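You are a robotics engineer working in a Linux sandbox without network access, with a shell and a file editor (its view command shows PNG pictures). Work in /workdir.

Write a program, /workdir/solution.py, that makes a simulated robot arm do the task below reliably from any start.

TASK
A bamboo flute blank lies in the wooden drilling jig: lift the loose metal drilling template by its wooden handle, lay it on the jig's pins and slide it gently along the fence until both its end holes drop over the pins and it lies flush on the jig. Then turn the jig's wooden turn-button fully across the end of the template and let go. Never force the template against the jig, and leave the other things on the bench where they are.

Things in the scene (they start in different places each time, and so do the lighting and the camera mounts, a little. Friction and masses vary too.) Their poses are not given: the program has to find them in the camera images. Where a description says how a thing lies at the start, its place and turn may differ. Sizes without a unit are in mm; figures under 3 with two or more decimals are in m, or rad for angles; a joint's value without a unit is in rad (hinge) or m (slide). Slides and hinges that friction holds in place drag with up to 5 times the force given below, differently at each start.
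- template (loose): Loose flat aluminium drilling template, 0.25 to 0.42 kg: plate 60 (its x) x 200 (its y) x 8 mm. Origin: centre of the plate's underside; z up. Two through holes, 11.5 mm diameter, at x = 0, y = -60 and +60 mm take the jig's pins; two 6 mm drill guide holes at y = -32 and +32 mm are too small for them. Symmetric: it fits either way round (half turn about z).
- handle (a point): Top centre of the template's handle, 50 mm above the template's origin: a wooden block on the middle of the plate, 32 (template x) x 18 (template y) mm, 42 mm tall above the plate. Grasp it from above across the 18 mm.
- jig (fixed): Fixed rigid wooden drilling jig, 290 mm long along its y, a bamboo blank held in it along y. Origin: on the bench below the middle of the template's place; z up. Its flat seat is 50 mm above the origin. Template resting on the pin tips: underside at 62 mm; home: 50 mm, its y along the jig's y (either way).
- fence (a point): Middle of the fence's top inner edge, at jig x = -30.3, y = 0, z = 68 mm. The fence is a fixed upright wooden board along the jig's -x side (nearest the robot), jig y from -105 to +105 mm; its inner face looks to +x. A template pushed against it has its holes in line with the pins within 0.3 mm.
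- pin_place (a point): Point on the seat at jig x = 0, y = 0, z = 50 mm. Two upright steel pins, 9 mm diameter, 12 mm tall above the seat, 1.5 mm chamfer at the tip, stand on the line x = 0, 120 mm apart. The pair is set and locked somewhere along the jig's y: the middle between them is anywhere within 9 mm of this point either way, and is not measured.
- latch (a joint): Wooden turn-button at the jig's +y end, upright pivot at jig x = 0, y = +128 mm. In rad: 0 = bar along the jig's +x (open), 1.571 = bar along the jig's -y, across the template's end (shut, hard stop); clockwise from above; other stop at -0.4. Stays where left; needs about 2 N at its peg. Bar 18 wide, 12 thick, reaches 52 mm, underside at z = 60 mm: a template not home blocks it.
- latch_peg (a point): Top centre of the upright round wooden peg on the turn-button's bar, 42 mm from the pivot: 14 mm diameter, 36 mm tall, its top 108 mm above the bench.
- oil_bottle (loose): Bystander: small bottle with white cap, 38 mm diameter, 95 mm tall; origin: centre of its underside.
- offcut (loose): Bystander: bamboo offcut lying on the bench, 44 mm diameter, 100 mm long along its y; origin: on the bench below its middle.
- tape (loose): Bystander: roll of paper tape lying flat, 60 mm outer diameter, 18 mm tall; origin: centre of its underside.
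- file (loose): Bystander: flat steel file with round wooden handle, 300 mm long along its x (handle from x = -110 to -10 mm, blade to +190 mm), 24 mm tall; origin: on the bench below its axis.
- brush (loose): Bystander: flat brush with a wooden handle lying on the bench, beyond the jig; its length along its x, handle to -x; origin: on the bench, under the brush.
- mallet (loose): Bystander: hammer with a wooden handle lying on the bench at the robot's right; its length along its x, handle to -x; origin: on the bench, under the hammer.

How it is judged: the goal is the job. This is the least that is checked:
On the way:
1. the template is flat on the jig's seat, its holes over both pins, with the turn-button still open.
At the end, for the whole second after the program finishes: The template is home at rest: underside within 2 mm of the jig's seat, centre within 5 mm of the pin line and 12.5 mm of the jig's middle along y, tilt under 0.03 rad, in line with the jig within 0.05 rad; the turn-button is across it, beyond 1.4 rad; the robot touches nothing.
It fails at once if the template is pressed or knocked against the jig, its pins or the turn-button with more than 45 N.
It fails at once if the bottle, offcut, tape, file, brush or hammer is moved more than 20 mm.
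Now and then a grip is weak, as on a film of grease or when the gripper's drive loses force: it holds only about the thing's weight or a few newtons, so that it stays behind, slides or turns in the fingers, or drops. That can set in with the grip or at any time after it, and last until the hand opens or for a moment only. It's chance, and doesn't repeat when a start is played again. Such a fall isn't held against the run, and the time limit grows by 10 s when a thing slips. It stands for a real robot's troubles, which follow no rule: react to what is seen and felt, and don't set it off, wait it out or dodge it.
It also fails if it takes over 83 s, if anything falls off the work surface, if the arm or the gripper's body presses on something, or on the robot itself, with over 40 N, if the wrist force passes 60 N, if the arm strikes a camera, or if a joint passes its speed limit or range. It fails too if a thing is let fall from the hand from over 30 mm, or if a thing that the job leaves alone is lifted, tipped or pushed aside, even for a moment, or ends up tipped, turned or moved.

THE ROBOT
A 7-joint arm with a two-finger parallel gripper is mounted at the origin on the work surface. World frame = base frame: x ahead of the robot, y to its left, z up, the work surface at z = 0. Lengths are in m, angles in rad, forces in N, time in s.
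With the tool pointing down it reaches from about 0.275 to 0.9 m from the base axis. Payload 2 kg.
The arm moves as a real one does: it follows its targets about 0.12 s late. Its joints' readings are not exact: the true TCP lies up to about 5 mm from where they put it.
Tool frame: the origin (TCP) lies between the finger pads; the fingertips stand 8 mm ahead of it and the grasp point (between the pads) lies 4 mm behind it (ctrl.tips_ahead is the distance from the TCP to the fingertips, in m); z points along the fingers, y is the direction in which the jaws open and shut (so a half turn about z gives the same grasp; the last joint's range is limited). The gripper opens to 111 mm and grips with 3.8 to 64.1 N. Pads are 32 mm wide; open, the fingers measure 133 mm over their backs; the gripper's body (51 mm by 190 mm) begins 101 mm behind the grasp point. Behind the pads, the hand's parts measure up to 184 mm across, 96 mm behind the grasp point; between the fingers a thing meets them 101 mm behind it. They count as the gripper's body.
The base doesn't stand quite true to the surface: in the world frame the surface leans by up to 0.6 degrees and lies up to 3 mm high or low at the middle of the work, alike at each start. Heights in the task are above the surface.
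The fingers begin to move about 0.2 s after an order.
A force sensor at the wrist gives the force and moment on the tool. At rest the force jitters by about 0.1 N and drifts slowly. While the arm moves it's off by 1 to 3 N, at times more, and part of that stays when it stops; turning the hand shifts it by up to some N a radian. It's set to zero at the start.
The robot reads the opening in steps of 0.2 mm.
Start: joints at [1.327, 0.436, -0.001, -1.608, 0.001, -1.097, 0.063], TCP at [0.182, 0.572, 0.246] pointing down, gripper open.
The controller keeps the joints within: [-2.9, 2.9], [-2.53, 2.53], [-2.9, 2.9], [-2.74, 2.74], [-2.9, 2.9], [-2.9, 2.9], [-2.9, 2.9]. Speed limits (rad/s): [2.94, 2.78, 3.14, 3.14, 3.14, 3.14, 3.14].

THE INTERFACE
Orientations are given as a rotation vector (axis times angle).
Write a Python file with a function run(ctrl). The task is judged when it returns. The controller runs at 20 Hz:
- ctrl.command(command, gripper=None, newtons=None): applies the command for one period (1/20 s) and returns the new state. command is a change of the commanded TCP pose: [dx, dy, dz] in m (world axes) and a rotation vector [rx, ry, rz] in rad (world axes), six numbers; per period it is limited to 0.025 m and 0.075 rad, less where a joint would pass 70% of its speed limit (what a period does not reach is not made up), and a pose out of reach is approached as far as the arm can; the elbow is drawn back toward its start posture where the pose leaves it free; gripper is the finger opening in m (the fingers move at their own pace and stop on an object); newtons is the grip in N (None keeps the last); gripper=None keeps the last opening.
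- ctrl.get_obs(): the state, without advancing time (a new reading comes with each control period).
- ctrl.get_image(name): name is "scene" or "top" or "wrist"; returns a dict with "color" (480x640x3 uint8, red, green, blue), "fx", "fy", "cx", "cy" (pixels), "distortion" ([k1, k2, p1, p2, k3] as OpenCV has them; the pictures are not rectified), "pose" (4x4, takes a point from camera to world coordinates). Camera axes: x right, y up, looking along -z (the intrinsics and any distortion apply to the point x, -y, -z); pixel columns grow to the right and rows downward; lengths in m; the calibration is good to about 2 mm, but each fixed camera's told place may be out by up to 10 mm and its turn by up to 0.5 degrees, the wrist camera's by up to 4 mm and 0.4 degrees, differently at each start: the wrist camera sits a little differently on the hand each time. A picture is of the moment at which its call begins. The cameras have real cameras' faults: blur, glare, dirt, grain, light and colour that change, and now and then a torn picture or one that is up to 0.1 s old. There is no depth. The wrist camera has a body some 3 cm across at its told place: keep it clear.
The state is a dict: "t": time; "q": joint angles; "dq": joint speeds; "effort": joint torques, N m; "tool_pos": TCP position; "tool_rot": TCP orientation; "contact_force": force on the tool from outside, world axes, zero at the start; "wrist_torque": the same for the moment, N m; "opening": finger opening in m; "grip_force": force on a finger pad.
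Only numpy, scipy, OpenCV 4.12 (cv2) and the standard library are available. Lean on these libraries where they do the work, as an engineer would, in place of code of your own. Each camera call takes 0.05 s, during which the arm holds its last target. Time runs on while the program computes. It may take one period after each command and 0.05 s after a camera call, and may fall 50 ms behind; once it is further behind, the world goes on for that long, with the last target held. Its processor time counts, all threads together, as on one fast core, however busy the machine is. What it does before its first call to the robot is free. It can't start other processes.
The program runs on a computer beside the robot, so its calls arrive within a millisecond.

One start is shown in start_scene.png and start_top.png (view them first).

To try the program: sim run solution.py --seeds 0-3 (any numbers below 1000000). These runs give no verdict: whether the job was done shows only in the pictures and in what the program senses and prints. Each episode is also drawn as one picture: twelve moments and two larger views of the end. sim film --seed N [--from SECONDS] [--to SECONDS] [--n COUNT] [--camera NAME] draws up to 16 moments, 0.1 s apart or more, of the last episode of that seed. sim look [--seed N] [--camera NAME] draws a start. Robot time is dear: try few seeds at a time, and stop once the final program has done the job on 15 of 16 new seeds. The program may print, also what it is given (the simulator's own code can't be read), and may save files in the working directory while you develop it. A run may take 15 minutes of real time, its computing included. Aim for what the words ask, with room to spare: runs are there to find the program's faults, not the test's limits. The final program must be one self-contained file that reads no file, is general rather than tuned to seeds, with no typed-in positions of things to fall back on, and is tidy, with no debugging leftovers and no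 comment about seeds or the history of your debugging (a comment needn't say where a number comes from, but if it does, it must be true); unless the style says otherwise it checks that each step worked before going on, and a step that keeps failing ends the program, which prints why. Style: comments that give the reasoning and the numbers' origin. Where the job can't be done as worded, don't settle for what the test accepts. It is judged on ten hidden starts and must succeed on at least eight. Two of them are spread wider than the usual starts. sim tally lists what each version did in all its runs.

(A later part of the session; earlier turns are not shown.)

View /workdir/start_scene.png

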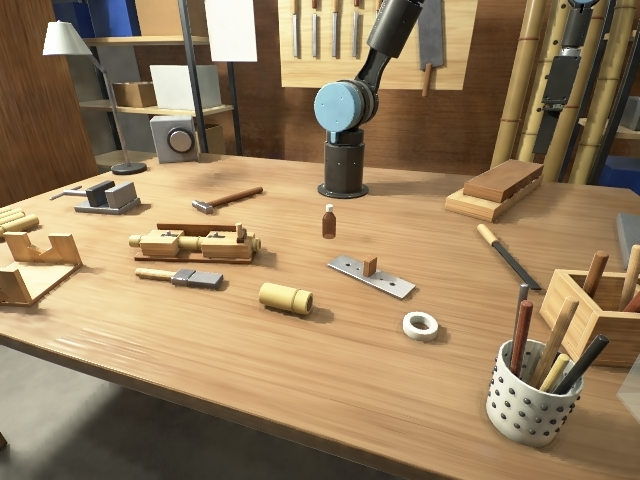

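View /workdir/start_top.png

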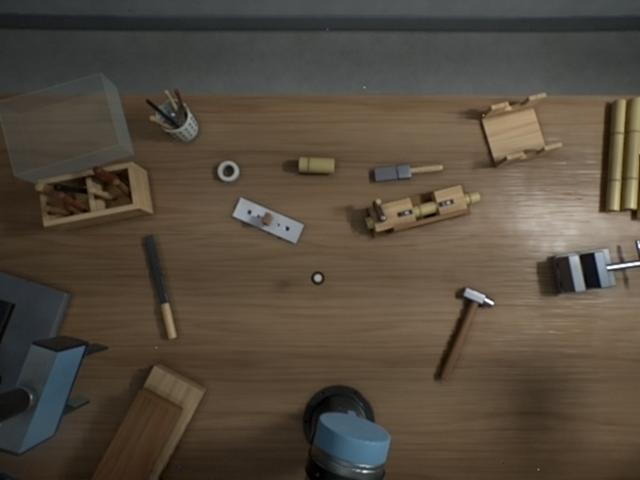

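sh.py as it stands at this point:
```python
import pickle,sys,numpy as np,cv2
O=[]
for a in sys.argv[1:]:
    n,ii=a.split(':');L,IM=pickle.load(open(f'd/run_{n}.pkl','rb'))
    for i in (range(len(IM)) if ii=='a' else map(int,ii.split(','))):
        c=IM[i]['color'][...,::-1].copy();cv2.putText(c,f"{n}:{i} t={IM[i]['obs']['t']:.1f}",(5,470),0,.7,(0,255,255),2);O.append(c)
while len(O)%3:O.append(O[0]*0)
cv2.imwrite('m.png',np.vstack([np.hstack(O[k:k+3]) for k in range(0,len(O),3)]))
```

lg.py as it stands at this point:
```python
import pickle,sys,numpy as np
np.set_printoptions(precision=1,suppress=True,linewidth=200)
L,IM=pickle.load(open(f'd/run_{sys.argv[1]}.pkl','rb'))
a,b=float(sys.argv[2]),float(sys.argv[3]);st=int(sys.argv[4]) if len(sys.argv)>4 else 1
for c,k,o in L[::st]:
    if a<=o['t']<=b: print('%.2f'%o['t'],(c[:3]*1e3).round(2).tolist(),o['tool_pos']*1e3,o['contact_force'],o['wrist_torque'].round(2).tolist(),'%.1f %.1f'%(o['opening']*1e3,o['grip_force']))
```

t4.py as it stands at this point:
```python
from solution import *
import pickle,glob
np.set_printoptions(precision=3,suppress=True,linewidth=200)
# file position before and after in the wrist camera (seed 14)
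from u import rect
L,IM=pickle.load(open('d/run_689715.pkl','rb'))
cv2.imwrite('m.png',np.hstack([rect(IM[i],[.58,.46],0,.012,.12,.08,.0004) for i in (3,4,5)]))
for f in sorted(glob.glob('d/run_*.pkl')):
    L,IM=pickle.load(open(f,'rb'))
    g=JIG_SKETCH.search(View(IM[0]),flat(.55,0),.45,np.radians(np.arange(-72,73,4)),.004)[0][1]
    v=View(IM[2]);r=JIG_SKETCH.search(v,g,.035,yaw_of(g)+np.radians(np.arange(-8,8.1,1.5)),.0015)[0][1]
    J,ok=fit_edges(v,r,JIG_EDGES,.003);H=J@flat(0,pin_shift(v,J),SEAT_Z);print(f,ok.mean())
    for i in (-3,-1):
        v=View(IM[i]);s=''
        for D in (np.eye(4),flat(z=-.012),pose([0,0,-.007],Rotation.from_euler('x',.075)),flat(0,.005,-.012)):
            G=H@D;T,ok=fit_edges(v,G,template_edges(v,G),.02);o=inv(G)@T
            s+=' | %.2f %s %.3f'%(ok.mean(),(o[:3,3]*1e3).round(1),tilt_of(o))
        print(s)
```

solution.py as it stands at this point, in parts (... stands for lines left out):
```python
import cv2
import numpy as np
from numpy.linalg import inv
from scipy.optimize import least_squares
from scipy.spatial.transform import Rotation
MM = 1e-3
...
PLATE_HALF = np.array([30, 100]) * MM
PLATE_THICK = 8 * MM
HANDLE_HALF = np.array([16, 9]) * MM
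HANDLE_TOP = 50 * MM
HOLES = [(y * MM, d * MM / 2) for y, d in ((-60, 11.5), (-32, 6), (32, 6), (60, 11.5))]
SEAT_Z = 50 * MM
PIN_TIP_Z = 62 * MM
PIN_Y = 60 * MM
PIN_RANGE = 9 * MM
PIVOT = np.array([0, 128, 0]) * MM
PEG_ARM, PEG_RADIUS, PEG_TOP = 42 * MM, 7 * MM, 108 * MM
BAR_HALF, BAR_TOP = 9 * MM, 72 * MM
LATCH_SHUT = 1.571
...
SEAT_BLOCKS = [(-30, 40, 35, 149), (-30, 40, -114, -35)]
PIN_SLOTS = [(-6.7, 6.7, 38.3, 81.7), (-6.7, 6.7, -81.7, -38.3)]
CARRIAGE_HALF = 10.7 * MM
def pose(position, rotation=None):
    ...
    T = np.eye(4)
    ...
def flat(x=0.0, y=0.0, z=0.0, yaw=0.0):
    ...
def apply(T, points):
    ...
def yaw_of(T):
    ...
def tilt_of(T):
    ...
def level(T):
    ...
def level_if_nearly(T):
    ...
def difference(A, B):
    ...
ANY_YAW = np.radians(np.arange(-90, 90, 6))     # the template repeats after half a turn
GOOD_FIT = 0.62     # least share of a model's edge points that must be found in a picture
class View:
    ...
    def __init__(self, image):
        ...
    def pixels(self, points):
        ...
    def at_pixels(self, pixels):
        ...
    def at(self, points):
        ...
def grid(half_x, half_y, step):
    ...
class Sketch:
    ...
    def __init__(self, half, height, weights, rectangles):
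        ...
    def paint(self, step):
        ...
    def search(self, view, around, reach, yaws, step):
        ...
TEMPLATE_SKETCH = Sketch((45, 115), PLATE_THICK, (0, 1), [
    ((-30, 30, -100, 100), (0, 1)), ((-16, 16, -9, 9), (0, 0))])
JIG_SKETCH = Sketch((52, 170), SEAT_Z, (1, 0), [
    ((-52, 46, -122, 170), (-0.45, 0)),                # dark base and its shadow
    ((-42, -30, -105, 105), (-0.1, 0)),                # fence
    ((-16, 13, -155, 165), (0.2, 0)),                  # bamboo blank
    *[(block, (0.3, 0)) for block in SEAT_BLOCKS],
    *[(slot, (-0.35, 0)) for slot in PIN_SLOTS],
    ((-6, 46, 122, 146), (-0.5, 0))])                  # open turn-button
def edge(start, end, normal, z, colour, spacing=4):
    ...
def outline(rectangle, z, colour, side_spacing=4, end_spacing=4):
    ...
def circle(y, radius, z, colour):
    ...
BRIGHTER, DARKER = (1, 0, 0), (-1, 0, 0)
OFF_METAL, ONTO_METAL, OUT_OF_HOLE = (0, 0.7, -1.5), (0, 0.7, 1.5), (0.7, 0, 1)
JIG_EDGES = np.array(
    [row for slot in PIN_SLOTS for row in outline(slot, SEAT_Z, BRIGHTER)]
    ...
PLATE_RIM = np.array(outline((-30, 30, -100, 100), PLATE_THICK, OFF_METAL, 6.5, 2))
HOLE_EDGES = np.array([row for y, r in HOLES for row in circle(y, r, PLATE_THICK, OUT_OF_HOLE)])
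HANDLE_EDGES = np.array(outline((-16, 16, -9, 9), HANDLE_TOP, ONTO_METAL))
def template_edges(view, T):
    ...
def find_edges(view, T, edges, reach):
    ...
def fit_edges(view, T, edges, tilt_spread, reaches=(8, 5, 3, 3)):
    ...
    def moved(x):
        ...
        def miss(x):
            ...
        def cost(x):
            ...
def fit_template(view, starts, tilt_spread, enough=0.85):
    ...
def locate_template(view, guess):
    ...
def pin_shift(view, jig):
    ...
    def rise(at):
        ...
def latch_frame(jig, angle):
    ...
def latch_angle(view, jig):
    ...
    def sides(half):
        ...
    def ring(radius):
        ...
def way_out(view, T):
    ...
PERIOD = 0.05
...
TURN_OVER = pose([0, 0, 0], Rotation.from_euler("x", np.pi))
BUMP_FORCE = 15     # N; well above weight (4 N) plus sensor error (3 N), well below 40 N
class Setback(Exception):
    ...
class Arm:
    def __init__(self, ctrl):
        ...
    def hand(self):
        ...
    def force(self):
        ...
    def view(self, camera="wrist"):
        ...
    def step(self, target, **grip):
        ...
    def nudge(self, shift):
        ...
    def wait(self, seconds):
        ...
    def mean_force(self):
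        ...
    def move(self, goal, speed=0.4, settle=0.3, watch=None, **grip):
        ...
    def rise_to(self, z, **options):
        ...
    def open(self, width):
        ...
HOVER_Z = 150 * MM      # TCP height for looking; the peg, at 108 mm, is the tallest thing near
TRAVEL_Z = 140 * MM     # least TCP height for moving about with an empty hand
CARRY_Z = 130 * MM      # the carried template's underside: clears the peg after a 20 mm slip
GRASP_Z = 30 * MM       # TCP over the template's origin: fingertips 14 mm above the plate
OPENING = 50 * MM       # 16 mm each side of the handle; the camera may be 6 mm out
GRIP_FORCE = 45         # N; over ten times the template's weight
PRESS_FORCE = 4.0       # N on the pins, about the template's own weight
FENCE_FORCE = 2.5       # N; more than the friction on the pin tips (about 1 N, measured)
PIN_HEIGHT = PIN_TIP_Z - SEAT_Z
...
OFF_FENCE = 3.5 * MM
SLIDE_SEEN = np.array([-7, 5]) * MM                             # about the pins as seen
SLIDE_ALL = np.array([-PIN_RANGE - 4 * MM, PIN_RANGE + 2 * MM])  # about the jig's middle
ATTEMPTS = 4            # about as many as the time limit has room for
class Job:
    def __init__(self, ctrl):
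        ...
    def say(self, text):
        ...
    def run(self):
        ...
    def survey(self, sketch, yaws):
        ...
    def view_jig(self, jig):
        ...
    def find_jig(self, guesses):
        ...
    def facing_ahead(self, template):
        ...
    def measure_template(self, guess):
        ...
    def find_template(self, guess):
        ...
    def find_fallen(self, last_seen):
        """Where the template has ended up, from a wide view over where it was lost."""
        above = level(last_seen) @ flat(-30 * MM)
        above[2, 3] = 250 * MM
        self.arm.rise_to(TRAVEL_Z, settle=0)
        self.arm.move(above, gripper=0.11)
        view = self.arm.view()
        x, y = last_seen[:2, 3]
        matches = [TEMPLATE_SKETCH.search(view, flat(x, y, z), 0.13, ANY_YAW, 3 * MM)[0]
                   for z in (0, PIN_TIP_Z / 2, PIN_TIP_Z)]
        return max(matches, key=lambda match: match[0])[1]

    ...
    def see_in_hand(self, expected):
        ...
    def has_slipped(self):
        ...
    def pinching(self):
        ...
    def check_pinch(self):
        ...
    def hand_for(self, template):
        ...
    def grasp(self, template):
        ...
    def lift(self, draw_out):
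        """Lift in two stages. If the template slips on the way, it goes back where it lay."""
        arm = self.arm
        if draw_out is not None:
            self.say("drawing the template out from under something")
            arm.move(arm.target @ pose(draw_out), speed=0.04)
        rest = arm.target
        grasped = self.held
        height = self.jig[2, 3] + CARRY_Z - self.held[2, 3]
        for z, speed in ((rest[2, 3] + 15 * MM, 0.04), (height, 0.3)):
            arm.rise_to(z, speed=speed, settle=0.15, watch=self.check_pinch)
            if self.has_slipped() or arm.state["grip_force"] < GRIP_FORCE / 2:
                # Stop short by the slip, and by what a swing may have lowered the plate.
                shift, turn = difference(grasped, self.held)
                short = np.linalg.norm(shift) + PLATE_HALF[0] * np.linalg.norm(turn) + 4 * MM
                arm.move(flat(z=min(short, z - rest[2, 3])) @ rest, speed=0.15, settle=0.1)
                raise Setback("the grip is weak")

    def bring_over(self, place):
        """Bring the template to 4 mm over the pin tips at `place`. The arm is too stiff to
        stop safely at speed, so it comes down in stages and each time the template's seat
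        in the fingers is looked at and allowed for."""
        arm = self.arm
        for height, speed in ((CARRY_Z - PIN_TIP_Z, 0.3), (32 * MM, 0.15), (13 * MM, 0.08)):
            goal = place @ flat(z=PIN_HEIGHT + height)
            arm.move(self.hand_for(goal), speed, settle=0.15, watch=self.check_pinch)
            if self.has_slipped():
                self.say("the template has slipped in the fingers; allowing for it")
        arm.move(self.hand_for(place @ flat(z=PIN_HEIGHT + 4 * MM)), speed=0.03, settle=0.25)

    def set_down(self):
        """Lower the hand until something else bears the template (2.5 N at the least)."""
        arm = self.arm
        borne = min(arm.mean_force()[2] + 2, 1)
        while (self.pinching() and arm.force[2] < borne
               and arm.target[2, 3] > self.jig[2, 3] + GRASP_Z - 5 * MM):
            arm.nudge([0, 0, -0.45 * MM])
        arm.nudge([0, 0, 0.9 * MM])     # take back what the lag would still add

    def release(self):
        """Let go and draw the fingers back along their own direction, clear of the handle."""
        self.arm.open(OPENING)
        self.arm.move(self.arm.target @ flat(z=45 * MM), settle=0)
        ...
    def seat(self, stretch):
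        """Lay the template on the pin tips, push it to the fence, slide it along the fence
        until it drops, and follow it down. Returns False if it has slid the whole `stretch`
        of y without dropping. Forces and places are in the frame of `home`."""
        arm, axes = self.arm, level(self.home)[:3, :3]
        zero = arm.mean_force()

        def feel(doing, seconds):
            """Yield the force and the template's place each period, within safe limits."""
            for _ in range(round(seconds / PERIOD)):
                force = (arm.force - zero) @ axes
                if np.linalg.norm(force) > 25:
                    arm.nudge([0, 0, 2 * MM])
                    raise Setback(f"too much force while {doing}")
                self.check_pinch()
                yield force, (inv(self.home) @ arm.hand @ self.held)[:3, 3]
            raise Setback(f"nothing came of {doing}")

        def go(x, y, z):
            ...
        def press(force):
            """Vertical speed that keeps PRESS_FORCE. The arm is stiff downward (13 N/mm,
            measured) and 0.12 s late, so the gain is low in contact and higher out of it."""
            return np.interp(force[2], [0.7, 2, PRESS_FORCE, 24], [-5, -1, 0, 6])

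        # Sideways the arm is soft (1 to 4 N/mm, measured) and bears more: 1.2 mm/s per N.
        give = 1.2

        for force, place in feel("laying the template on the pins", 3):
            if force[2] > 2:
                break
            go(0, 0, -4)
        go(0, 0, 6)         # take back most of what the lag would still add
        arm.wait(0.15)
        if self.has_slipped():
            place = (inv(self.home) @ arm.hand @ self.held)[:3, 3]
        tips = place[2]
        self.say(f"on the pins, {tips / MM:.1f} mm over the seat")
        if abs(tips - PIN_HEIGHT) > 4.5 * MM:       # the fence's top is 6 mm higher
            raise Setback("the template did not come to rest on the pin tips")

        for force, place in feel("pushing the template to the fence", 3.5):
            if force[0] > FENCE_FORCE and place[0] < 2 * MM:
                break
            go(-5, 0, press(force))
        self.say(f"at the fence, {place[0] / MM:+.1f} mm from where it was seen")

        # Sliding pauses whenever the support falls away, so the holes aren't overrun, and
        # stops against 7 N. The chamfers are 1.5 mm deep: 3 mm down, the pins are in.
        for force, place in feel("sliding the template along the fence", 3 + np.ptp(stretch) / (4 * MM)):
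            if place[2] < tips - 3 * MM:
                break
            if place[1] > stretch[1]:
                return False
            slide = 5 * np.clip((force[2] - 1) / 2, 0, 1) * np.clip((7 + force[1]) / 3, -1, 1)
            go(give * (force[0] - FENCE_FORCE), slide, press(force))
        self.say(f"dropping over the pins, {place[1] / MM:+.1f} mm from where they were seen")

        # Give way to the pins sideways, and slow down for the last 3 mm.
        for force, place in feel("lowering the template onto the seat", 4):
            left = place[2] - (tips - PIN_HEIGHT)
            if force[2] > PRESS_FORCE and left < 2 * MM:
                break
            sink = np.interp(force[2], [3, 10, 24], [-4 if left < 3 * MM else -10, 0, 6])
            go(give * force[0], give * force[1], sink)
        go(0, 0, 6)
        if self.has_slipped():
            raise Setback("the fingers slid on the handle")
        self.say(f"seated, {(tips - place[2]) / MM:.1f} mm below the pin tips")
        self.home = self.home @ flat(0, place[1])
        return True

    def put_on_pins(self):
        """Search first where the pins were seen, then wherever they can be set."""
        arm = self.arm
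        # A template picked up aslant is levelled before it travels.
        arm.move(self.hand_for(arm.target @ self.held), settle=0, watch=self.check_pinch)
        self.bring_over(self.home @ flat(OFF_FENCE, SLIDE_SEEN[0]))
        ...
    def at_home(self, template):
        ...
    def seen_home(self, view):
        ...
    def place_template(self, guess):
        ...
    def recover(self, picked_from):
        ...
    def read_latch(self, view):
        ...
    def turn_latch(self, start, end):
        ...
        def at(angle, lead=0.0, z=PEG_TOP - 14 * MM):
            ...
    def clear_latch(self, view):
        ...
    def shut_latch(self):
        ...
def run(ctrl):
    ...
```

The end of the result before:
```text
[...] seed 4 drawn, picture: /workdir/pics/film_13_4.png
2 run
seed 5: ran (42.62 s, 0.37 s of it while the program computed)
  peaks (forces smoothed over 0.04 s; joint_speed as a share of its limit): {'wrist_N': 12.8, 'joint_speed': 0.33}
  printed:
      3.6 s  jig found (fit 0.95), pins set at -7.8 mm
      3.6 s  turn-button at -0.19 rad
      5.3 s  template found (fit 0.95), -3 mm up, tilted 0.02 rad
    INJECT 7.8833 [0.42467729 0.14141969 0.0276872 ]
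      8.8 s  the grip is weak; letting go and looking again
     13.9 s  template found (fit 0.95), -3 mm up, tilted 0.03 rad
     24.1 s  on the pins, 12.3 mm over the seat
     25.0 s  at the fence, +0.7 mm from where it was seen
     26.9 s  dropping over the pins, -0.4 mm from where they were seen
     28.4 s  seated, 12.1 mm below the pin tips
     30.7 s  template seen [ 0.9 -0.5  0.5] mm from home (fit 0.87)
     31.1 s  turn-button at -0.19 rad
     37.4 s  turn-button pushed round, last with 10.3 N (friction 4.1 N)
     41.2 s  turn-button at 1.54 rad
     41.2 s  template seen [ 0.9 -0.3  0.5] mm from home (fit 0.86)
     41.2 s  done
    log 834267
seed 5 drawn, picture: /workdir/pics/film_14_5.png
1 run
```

```bash
cd /workdir; python3 sh.py 776792:6,7,8,9,10,11,12,13,14,15 788979:7,8;python3 lg.py 776792 23.5 33.5 4; python3 lg.py 834267 7.5 14 4
```

View /workdir/m.png

```text
23.62 [0.0, 0.0, 0.3] [ 526.  -168.8   88.6] [-0.2  1.2  1.4] [-0.01, 0.14, -0.03] 17.9 43.4
23.88 [-0.24, 0.06, 0.03] [ 526.3 -168.9   88.4] [0.4 1.3 3.3] [-0.04, 0.02, -0.02] 17.9 43.4
24.07 [-0.24, 0.06, 0.04] [ 525.5 -168.9   88. ] [1.  0.4 3.8] [-0.25, -0.12, -0.0] 17.9 43.4
24.27 [-0.24, 0.06, -0.02] [ 523.7 -168.3   88.1] [ 0.5  0.2 -0.2] [-0.2, -0.06, 0.02] 17.9 43.4
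24.48 [-0.24, 0.06, -0.14] [ 522.9 -168.    88.2] [ 0.9  0.4 -1.7] [-0.13, -0.12, 0.04] 17.9 43.4
24.68 [-0.24, 0.06, -0.04] [ 522.8 -167.9   88.1] [ 1.7  0.7 -0.1] [-0.17, -0.32, 0.09] 17.9 43.4
24.88 [-0.24, 0.06, -0.01] [ 522.1 -167.7   88.1] [2.3 0.4 0.4] [-0.21, -0.48, 0.13] 17.9 43.4
25.07 [-0.24, 0.06, 0.0] [ 520.8 -167.4   88. ] [2.7 0.3 1.3] [-0.22, -0.48, 0.14] 17.9 43.4
25.27 [-0.24, 0.06, 0.0] [ 519.6 -167.1   87.9] [2.3 0.5 1.2] [-0.25, -0.51, 0.15] 17.9 43.4
25.48 [-0.24, 0.06, -0.0] [ 518.3 -166.8   87.8] [2.2 0.1 1. ] [-0.27, -0.43, 0.15] 17.9 43.4
25.68 [-0.24, 0.06, -0.01] [ 517.4 -166.6   87.8] [2.5 0.  0.3] [-0.31, -0.45, 0.14] 17.9 43.4
25.88 [-0.24, 0.06, -0.01] [ 516.4 -166.3   87.7] [ 2.1 -0.   0.5] [-0.33, -0.42, 0.14] 17.9 43.4
26.07 [-0.24, 0.06, -0.02] [ 515.4 -166.1   87.7] [2.  0.2 0.1] [-0.34, -0.4, 0.13] 17.9 43.4
26.27 [-0.24, 0.06, -0.02] [ 514.5 -165.8   87.7] [ 2.1 -0.1 -0. ] [-0.34, -0.4, 0.12] 17.9 43.4
26.48 [-0.24, 0.06, -0.03] [ 513.5 -165.5   87.6] [ 1.8  0.1 -0. ] [-0.33, -0.38, 0.12] 17.9 43.4
26.68 [-0.24, 0.06, -0.01] [ 512.6 -165.3   87.5] [2.1 0.  0.2] [-0.32, -0.37, 0.1] 17.9 43.4
26.88 [-0.24, 0.06, -0.02] [ 511.9 -165.1   87.4] [ 2.3  0.1 -0. ] [-0.34, -0.51, 0.1] 17.9 45.0
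27.07 [0.08, 0.05, -0.12] [ 511.8 -165.    87.5] [ 3.6 -0.8 -1.6] [-0.53, -0.93, 0.12] 17.9 45.0
27.27 [0.09, 0.06, -0.11] [ 511.8 -164.9   87.5] [ 3.9 -1.4 -1. ] [-0.65, -0.85, 0.15] 17.9 45.0
27.48 [0.09, 0.15, -0.04] [ 511.9 -164.7   87.4] [ 3.1 -1.3  0. ] [-0.64, -0.7, 0.19] 17.9 45.0
27.68 [0.11, 0.23, 0.08] [ 512.  -164.2   87.2] [ 2.5 -2.8  7. ] [-1.01, -0.64, 0.16] 17.9 45.0
27.88 [0.12, 0.23, 0.07] [ 512.3 -163.2   87.2] [ 3.  -2.7  4.8] [-0.94, -0.71, 0.18] 17.9 45.0
28.07 [0.12, 0.23, 0.02] [ 512.8 -161.6   87.2] [ 3.1 -2.2  1.7] [-0.8, -0.78, 0.13] 17.9 45.0
28.27 [0.11, 0.23, -0.02] [ 513.2 -160.1   86.9] [ 4.  -1.  -1.8] [-0.35, -0.9, 0.09] 17.9 45.0
28.48 [0.08, 0.03, -0.14] [ 513.4 -159.5   86.5] [ 3.4 -0.1 -1.1] [-0.14, -0.75, 0.08] 17.9 45.0
28.68 [0.05, 0.25, -0.02] [ 513.5 -159.3   86.1] [ 2.6  0.1 -0.2] [-0.1, -0.56, 0.11] 17.9 45.0
28.88 [-0.05, 0.01, -0.25] [ 513.7 -158.7   86. ] [ 1.4 -0.2 -2.7] [-0.1, -0.29, 0.11] 17.9 45.0
29.07 [0.02, 0.02, -0.5] [ 513.8 -158.6   85. ] [ 0.7  0.7 -2.9] [0.06, -0.11, 0.07] 17.9 45.0
29.27 [-0.0, -0.01, -0.5] [ 513.8 -158.5   83. ] [ 0.1  0.4 -3.4] [0.02, -0.01, 0.01] 17.9 45.0
29.48 [-0.0, -0.01, -0.5] [ 514.  -158.4   81. ] [ 0.1  0.6 -3.4] [0.02, 0.03, -0.01] 17.9 45.0
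29.68 [-0.03, 0.12, -0.08] [ 514.2 -158.4   79.6] [-0.2  3.9 15.1] [0.5, 0.56, -0.04] 17.9 45.0
29.88 [-0.07, 0.2, 0.19] [ 514.3 -158.4   79.6] [-0.8  3.6 16. ] [0.53, 0.72, -0.04] 17.9 45.0
30.07 [-0.06, 0.11, 0.1] [ 514.2 -158.3   79.7] [-0.1  1.5  8.8] [0.0, 0.4, 0.02] 17.9 45.0
30.27 [-0.0, -0.03, -0.05] [ 514.1 -158.3   79.8] [0.2 0.4 6.5] [-0.28, 0.21, 0.01] 17.9 45.0
30.48 [0.0, -0.02, -0.01] [ 514.1 -158.3   79.7] [0.1 0.4 6.9] [-0.25, 0.24, 0.01] 17.9 45.0
30.68 [-0.0, -0.01, 0.0] [ 514.2 -158.3   79.7] [0.4 0.5 7.3] [-0.24, 0.26, 0.02] 17.9 45.0
30.88 [-0.01, -0.02, 0.0] [ 514.2 -158.3   79.7] [0.4 0.6 7.2] [-0.25, 0.26, 0.01] 17.9 45.0
31.07 [-0.0, 0.02, 0.01] [ 514.2 -158.3   79.7] [0.3 0.7 7. ] [-0.15, 0.23, 0.0] 17.9 45.0
31.27 [-0.01, 0.02, 0.0] [ 514.2 -158.3   79.8] [0.3 0.9 7. ] [-0.14, 0.24, -0.0] 17.9 45.0
31.48 [0.02, 0.01, 0.02] [ 514.1 -158.3   79.7] [0.5 0.8 7.6] [-0.16, 0.19, 0.01] 17.9 45.0
31.68 [0.02, 0.03, 0.01] [ 514.2 -158.3   79.7] [0.3 1.1 7.5] [-0.07, 0.17, 0.02] 17.9 45.0
31.88 [0.02, 0.02, 0.01] [ 514.1 -158.3   79.8] [0.4 0.7 6.1] [-0.1, 0.17, 0.04] 17.9 45.0
32.08 [0.01, 0.04, -0.08] [ 514.1 -158.3   79.8] [0.5 0.9 5.9] [-0.1, 0.16, 0.06] 17.9 45.0
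32.27 [-0.01, 0.03, 0.01] [ 514.1 -158.3   79.7] [0.2 1.2 7.5] [-0.03, 0.24, 0.07] 17.9 45.0
32.48 [-0.02, 0.02, 0.02] [ 514.2 -158.3   79.7] [0.2 1.1 8.2] [-0.09, 0.27, 0.06] 17.9 45.0
32.67 [-0.01, -0.02, 0.02] [ 514.2 -158.3   79.7] [0.3 0.4 8.1] [-0.21, 0.25, 0.05] 17.9 45.0
32.88 [-0.01, -0.02, 0.03] [ 514.2 -158.3   79.7] [0.1 0.3 8.2] [-0.22, 0.24, 0.05] 17.9 45.0
33.08 [0.0, 0.0, 0.0] [ 514.1 -158.3   79.8] [0.4 0.3 6.3] [-0.26, 0.19, 0.06] 17.9 45.0
33.27 [0.0, 0.0, 0.0] [ 514.1 -158.3   79.8] [ 0.1 -0.3  2.7] [-0.34, 0.15, 0.05] 17.9 45.0
33.48 [0.0, 0.0, 0.0] [ 513.5 -157.8   80.2] [-0.   0.6 -0.4] [0.01, 0.0, -0.01] 24.1 0.0
7.68 [0.0, 0.0, 0.0] [424.4 141.2  27.7] [-0.4 -0.5 -3.1] [-0.13, 0.0, 0.0] 17.9 45.0
7.93 [0.0, 0.0, 0.3] [424.8 141.4  27.6] [ 0.  -0.2 -3.4] [-0.08, -0.02, -0.0] 17.9 45.0
8.13 [0.0, 0.0, 1.75] [424.  141.   28.7] [-0.1  0.2 -0.5] [-0.01, 0.02, 0.0] 18.9 0.0
8.33 [0.0, 0.0, 1.55] [424.8 141.2  36.5] [0.4 0.2 0.3] [-0.0, -0.01, 0.01] 19.5 0.0
8.53 [0.0, 0.0, 0.0] [425.1 141.5  42.6] [0.4 0.  0.1] [-0.0, -0.02, 0.0] 19.5 0.0
8.78 [0.0, 0.0, 0.0] [424.9 141.4  43.1] [0.4 0.  0.1] [-0.0, -0.02, 0.0] 19.5 0.0
8.98 [0.0, 0.0, 0.0] [424.8 141.3  42.8] [ 0.4 -0.2 -0.1] [-0.02, -0.02, 0.01] 19.5 0.0
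9.18 [0.0, 0.0, -0.45] [424.5 141.2  42.3] [ 0.4 -0.1  0.2] [-0.01, -0.02, -0.0] 19.5 0.0
9.38 [0.0, 0.0, -0.45] [424.7 141.3  40.4] [0.2 0.  0.3] [-0.01, -0.01, 0.01] 19.5 0.0
9.58 [0.0, 0.0, -0.45] [425.1 141.5  38.7] [-0.1 -0.2  0.2] [-0.02, -0.01, 0.01] 19.5 0.0
9.78 [0.0, 0.0, -0.45] [424.9 141.4  36.9] [ 0.7 -0.4  0.2] [0.0, -0.02, -0.0] 19.5 0.0
9.98 [0.0, 0.0, -0.45] [424.7 141.3  35. ] [ 0.5 -0.2  0.1] [-0.01, -0.03, 0.0] 19.5 0.0
10.18 [0.0, 0.0, -0.45] [424.7 141.3  33.2] [0.8 0.  0. ] [-0.01, -0.03, 0.0] 19.5 0.0
10.38 [0.0, 0.0, -0.45] [424.7 141.3  31.4] [ 0.5 -0.1  0.1] [-0.02, -0.03, 0.0] 19.5 0.0
10.58 [0.0, 0.0, -0.45] [424.7 141.3  29.6] [ 0.5 -0.2 -0. ] [-0.01, -0.03, 0.0] 19.5 0.0
10.78 [0.0, 0.0, -0.45] [424.7 141.3  27.8] [ 0.7 -0.2  0.3] [-0.01, -0.01, 0.0] 19.5 0.0
10.98 [0.0, 0.0, -0.45] [424.7 141.3  26. ] [0.3 0.1 0.4] [-0.01, -0.0, -0.0] 19.5 0.0
11.18 [0.0, 0.0, -0.45] [424.7 141.3  24.2] [ 0.6 -0.2 -0.2] [-0.02, -0.03, 0.0] 19.5 0.0
11.38 [0.0, 0.0, 0.0] [424.6 141.2  23. ] [ 0.7  0.  -0.1] [-0.01, -0.04, -0.0] 19.5 0.0
11.58 [0.0, 0.0, 0.0] [424.3 141.1  23.1] [ 0.7 -0.  -0.1] [-0.01, -0.04, -0.01] 37.4 0.0
11.78 [0.0, 0.0, 2.87] [423.9 140.9  23.3] [ 0.1 -0.1 -0.4] [-0.02, -0.02, -0.01] 49.8 0.0
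11.98 [0.0, 0.0, 6.12] [423.3 140.8  35.2] [ 0.4 -0.1 -0.8] [-0.02, -0.01, 0.01] 49.9 0.0
12.18 [0.0, 0.0, 2.87] [425.5 141.8  60.8] [ 0.7 -0.7  1.1] [-0.01, -0.03, -0.0] 49.9 0.0
12.38 [0.0, 0.0, 4.5] [425.2 141.9  71.1] [ 0.7 -0.3  0.1] [-0.01, -0.05, 0.01] 49.9 0.0
12.58 [0.0, 0.0, 7.64] [423.3 140.4  86.6] [ 0.3 -0.4 -0.4] [-0.03, -0.01, 0.01] 49.9 0.0
12.78 [0.0, 0.0, 5.75] [424.7 141.2 118.1] [ 0.5 -0.6  0.9] [-0.01, 0.01, 0.0] 49.9 0.0
12.98 [-0.66, -0.73, 0.2] [425.5 141.7 139.5] [-0.1 -0.   0.7] [-0.01, -0.02, 0.0] 49.9 0.0
13.18 [-3.94, -4.35, 1.17] [419.7 136.8 140.9] [ 0.8  0.3 -1. ] [0.05, -0.08, -0.0] 49.9 0.0
13.38 [-3.47, -3.83, 1.03] [403.6 118.5 145.9] [-0.2 -0.1  0. ] [-0.03, -0.02, -0.0] 49.9 0.0
13.58 [0.0, 0.0, 0.0] [392.2 105.  151.1] [-0.2 -0.5  0.3] [-0.07, 0.02, 0.0] 49.9 0.0
13.78 [0.0, 0.0, 0.0] [391.3 103.8 150.9] [ 0.5 -0.1  0.2] [-0.01, -0.03, 0.0] 49.9 0.0
```

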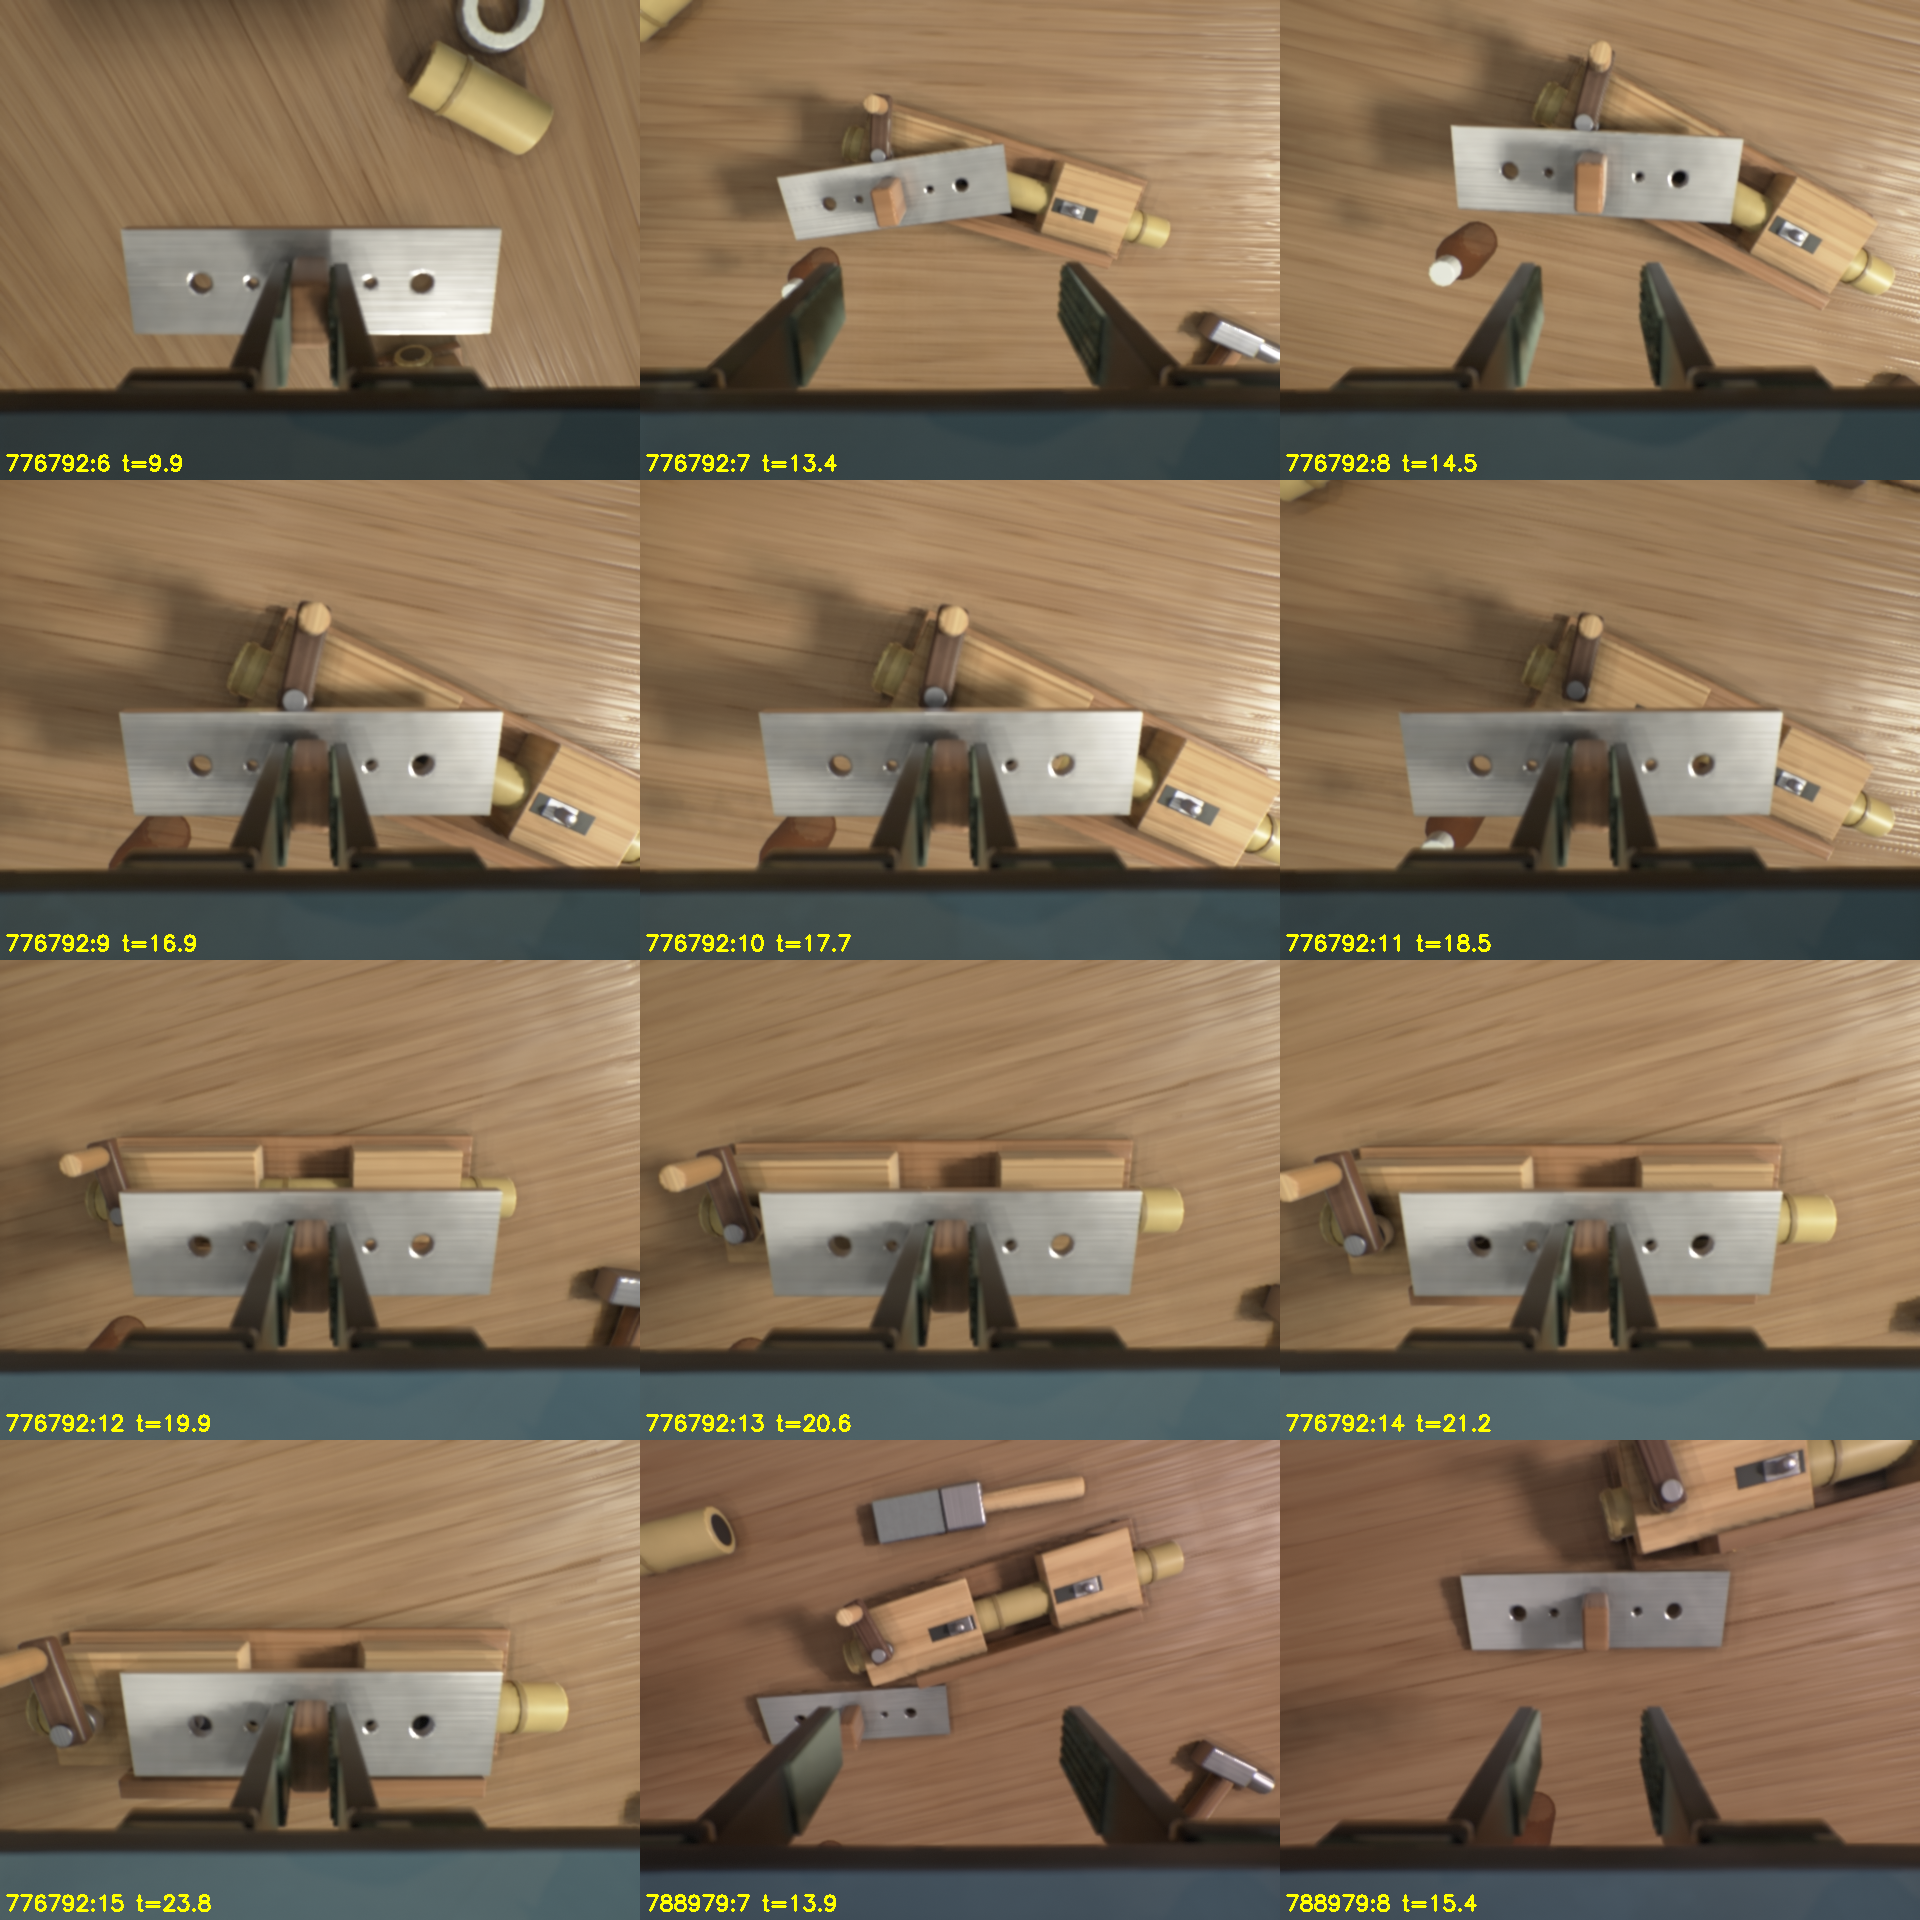

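```bash
cd /workdir; python3 - <<'E'
import pickle,glob,numpy as np
for f in sorted(glob.glob('d/run_*.pkl')):
    L,IM=pickle.load(open(f,'rb'));g=[(round(o['t'],1),round(o['grip_force'],1)) for c,k,o in L if abs(o['opening']-.018)<.001]
    print(f,[b for a,b in zip([(0,0)]+g,g) if abs(a[1]-b[1])>.3])
s=open('ctl.py').read()
old=s[s.index('        if self.has_slipped():\n            place ='):s.index('        # Sliding pauses')]
new='''        self.has_slipped()
        height = where()[2]
        self.say(f"on the pins, {height / MM:.1f} mm over the seat")
        if abs(height - PIN_HEIGHT) > 4.5 * MM:     # the fence's top is 6 mm higher
            raise Setback("the template did not come to rest on the pin tips")

        # If the hand gets well past the fence without the force, the template is against
        # it all the same and is swinging in a weak grip. Pushing on would only swing it
        # more; sliding still works, because there the pads push with their faces.
        past_fence = -2.5 * MM
        for force, place in feel("pushing the template to the fence", 4):
            if (force[0] > FENCE_FORCE and place[0] < 2 * MM) or place[0] < past_fence:
                break
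            go(-5, 0, press(force))
        tips = place[2]
        self.say(f"at the fence, {place[0] / MM:+.1f} mm from where it was seen")

'''
s=s.replace(old,new)
s=s.replace('''        def feel(doing''','''        def where():
            return (inv(self.home) @ arm.hand @ self.held)[:3, 3]

        def feel(doing''').replace("yield force, (inv(self.home) @ arm.hand @ self.held)[:3, 3]","yield force, where()")
s=s.replace('''            go(give * (force[0] - FENCE_FORCE), slide, press(force))
''','''            lean = FENCE_FORCE if place[0] > past_fence else 0
            go(give * (force[0] - lean), slide, press(force))
''')
s=s.replace('''        for force, place in feel("sliding the template along the fence", 3 + np.ptp(stretch) / (4 * MM)):
''','''        seconds = 3 + np.ptp(stretch) / (4 * MM)
        for force, place in feel("sliding the template along the fence", seconds):
''')
s=s.replace('''        while (self.pinching() and arm.force[2] < borne
               and arm.target[2, 3] > self.jig[2, 3] + GRASP_Z - 5 * MM):
''','''        while (self.pinching() and arm.force[2] < borne
               and (arm.hand @ self.held)[2, 3] > self.jig[2, 3] + MM):
''').replace('''"""Lower the hand until something else bears the template (2.5 N at the least)."""''',
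'''"""Lower the hand until the template is at the bench's height, or something else
        takes its weight (2.5 N at the least)."""''')
s=s.replace("level(last_seen) @ flat(-30 * MM)","level(last_seen) @ flat(-60 * MM)")
s=s.replace('''        if self.has_slipped():
            raise Setback("the fingers slid on the handle")
        self.say(f"seated, {(tips - place[2]) / MM:.1f} mm below the pin tips")
''','''        self.say(f"seated, {(tips - place[2]) / MM:.1f} mm below the pin tips")
        if self.has_slipped():
            raise Setback("the handle has moved in the fingers")
''')
open('ctl.py','w').write(s)
E
cat vis.py ctl.py > solution.py; cat solution.py harness.py > dev.py; sim run dev.py --seeds 100-105
```

```text
d/run_235318.pkl [(7.7, 45.0)]
d/run_376441.pkl [(8.4, 45.0)]
d/run_570468.pkl [(7.0, 45.0)]
d/run_61812.pkl [(7.9, 45.0)]
d/run_677582.pkl [(7.7, 45.0)]
d/run_689715.pkl [(8.5, 3.8), (8.6, 45.0)]
d/run_749893.pkl [(6.7, 5.5), (6.7, 45.0)]
d/run_776792.pkl [(7.8, 45.0), (11.8, 0.0), (16.7, 3.6), (16.7, 45.0), (17.0, 43.4), (26.8, 45.0)]
d/run_788979.pkl [(8.3, 0.4), (8.4, 45.0), (12.3, 0.0), (20.5, 3.5), (20.6, 45.0)]
d/run_800133.pkl [(8.1, 45.0)]
d/run_834267.pkl [(7.7, 45.0), (8.1, 0.0), (16.2, 45.0)]
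seed 100: ran (32.34 s, 0.34 s of it while the program computed)
  peaks (forces smoothed over 0.04 s; joint_speed as a share of its limit): {'wrist_N': 13.19, 'joint_speed': 0.44}
  printed:
      3.0 s  jig found (fit 0.93), pins set at +8.5 mm
      3.0 s  turn-button at -0.06 rad
      4.7 s  template found (fit 0.94), -0 mm up, tilted 0.02 rad
     14.7 s  on the pins, 10.2 mm over the seat
     15.6 s  at the fence, -0.2 mm from where it was seen
     17.6 s  dropping over the pins, -0.4 mm from where they were seen
     19.0 s  seated, 12.2 mm below the pin tips
     21.3 s  template seen [-0.  -0.4 -1.1] mm from home (fit 0.93)
     21.7 s  turn-button at -0.08 rad
     27.3 s  turn-button pushed round, last with 9.0 N (friction 3.3 N)
     31.0 s  turn-button at 1.56 rad
     31.0 s  template seen [-0.  -0.4 -1.5] mm from home (fit 0.88)
     31.0 s  done
    log 629301
seed 101: ran (33.47 s, 0.32 s of it while the program computed)
  peaks (forces smoothed over 0.04 s; joint_speed as a share of its limit): {'wrist_N': 8.9, 'joint_speed': 0.33}
  printed:
      3.6 s  jig found (fit 0.94), pins set at -3.7 mm
      3.6 s  turn-button at 0.04 rad
      5.7 s  template found (fit 0.95), -0 mm up, tilted 0.02 rad
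     16.5 s  on the pins, 12.4 mm over the seat
     17.4 s  at the fence, +0.4 mm from where it was seen
     19.3 s  dropping over the pins, -0.3 mm from where they were seen
     20.8 s  seated, 12.2 mm below the pin tips
     23.1 s  template seen [ 1.  -0.2  1. ] mm from home (fit 0.99)
     23.5 s  turn-button at 0.03 rad
     28.6 s  turn-button pushed round, last with 7.3 N (friction 2.2 N)
     32.1 s  turn-button at 1.54 rad
     32.1 s  template seen [ 1.1 -0.2  0.8] mm from home (fit 0.94)
     32.1 s  done
    log 317562
seed 102: ran (35.76 s, 0.36 s of it while the program computed)
  peaks (forces smoothed over 0.04 s; joint_speed as a share of its limit): {'wrist_N': 13.33, 'joint_speed': 0.34}
  printed:
      3.4 s  jig found (fit 0.99), pins set at +3.3 mm
      3.4 s  turn-button at -0.13 rad
      5.8 s  template found (fit 1.00), -6 mm up, tilted 0.02 rad
     17.5 s  on the pins, 10.2 mm over the seat
     18.6 s  at the fence, +0.2 mm from where it was seen
     20.4 s  dropping over the pins, -0.5 mm from where they were seen
     21.7 s  seated, 12.0 mm below the pin tips
     24.1 s  template seen [ 0.5 -0.7 -1.2] mm from home (fit 0.97)
     24.5 s  turn-button at -0.13 rad
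     30.5 s  turn-button pushed round, last with 11.2 N (friction 5.4 N)
     34.4 s  turn-button at 1.56 rad
     34.4 s  template seen [ 1.  -0.5 -1.1] mm from home (fit 0.92)
     34.4 s  done
    log 306803
seed 103: ran (40.37 s, 0.42 s of it while the program computed)
  peaks (forces smoothed over 0.04 s; joint_speed as a share of its limit): {'wrist_N': 14.99, 'joint_speed': 0.34}
  printed:
      3.8 s  jig found (fit 1.00), pins set at +6.5 mm
      3.8 s  turn-button at -0.30 rad
      5.7 s  template found (fit 0.95), -1 mm up, tilted 0.04 rad
      9.1 s  the grip is weak; letting go and looking again
     11.9 s  template found (fit 0.96), -2 mm up, tilted 0.04 rad
     22.5 s  on the pins, 11.4 mm over the seat
     23.4 s  at the fence, +0.5 mm from where it was seen
     25.3 s  dropping over the pins, -0.3 mm from where they were seen
     26.7 s  seated, 12.1 mm below the pin tips
     29.1 s  template seen [ 0.7 -0.8 -0.2] mm from home (fit 0.89)
     29.5 s  turn-button at -0.28 rad
     35.3 s  turn-button pushed round, last with 10.7 N (friction 5.2 N)
     39.0 s  turn-button at 1.54 rad
     39.0 s  template seen [ 0.8 -0.8 -0.5] mm from home (fit 0.81)
     39.0 s  done
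    log 723131
seed 104: ran (33.64 s, 0.34 s of it while the program computed)
  peaks (forces smoothed over 0.04 s; joint_speed as a share of its limit): {'wrist_N': 20.44, 'joint_speed': 0.32}
  printed:
      3.5 s  jig found (fit 0.94), pins set at -2.5 mm
      3.5 s  turn-button at -0.03 rad
      5.2 s  template found (fit 0.99), 0 mm up, tilted 0.02 rad
     15.4 s  on the pins, 11.6 mm over the seat
     16.3 s  at the fence, +0.0 mm from where it was seen
     18.7 s  dropping over the pins, +0.0 mm from where they were seen
     20.1 s  seated, 12.1 mm below the pin tips
     22.4 s  template seen [ 0.9 -0.2  0.9] mm from home (fit 0.98)
     22.8 s  turn-button at -0.02 rad
     28.5 s  turn-button pushed round, last with 13.4 N (friction 7.4 N)
     32.3 s  turn-button at 1.54 rad
     32.3 s  template seen [ 1.  -0.1  0.7] mm from home (fit 0.95)
     32.3 s  done
    log 477663
seed 105: ran (33.7 s, 0.3 s of it while the program computed)
  peaks (forces smoothed over 0.04 s; joint_speed as a share of its limit): {'wrist_N': 12.61, 'joint_speed': 0.33}
  printed:
      3.2 s  jig found (fit 0.89), pins set at -2.2 mm
      3.2 s  turn-button at -0.29 rad
      5.6 s  template found (fit 0.96), -1 mm up, tilted 0.04 rad
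     16.0 s  on the pins, 11.5 mm over the seat
     17.0 s  at the fence, +0.1 mm from where it was seen
     18.9 s  dropping over the pins, -0.7 mm from where they were seen
     20.2 s  seated, 11.9 mm below the pin tips
     22.5 s  template seen [1.1 0.2 0.6] mm from home (fit 0.96)
     22.9 s  turn-button at -0.27 rad
     28.7 s  turn-button pushed round, last with 9.0 N (friction 3.2 N)
     32.3 s  turn-button at 1.55 rad
     32.3 s  template seen [1.2 0.3 0.7] mm from home (fit 0.94)
     32.3 s  done
    log 715858
seed 100 drawn, picture: /workdir/pics/film_20_100.png
seed 101 drawn, picture: /workdir/pics/film_20_101.png
seed 102 drawn, picture: /workdir/pics/film_20_102.png
seed 103 drawn, picture: /workdir/pics/film_20_103.png
seed 104 drawn, picture: /workdir/pics/film_20_104.png
seed 105 drawn, picture: /workdir/pics/film_20_105.png
6 run
```

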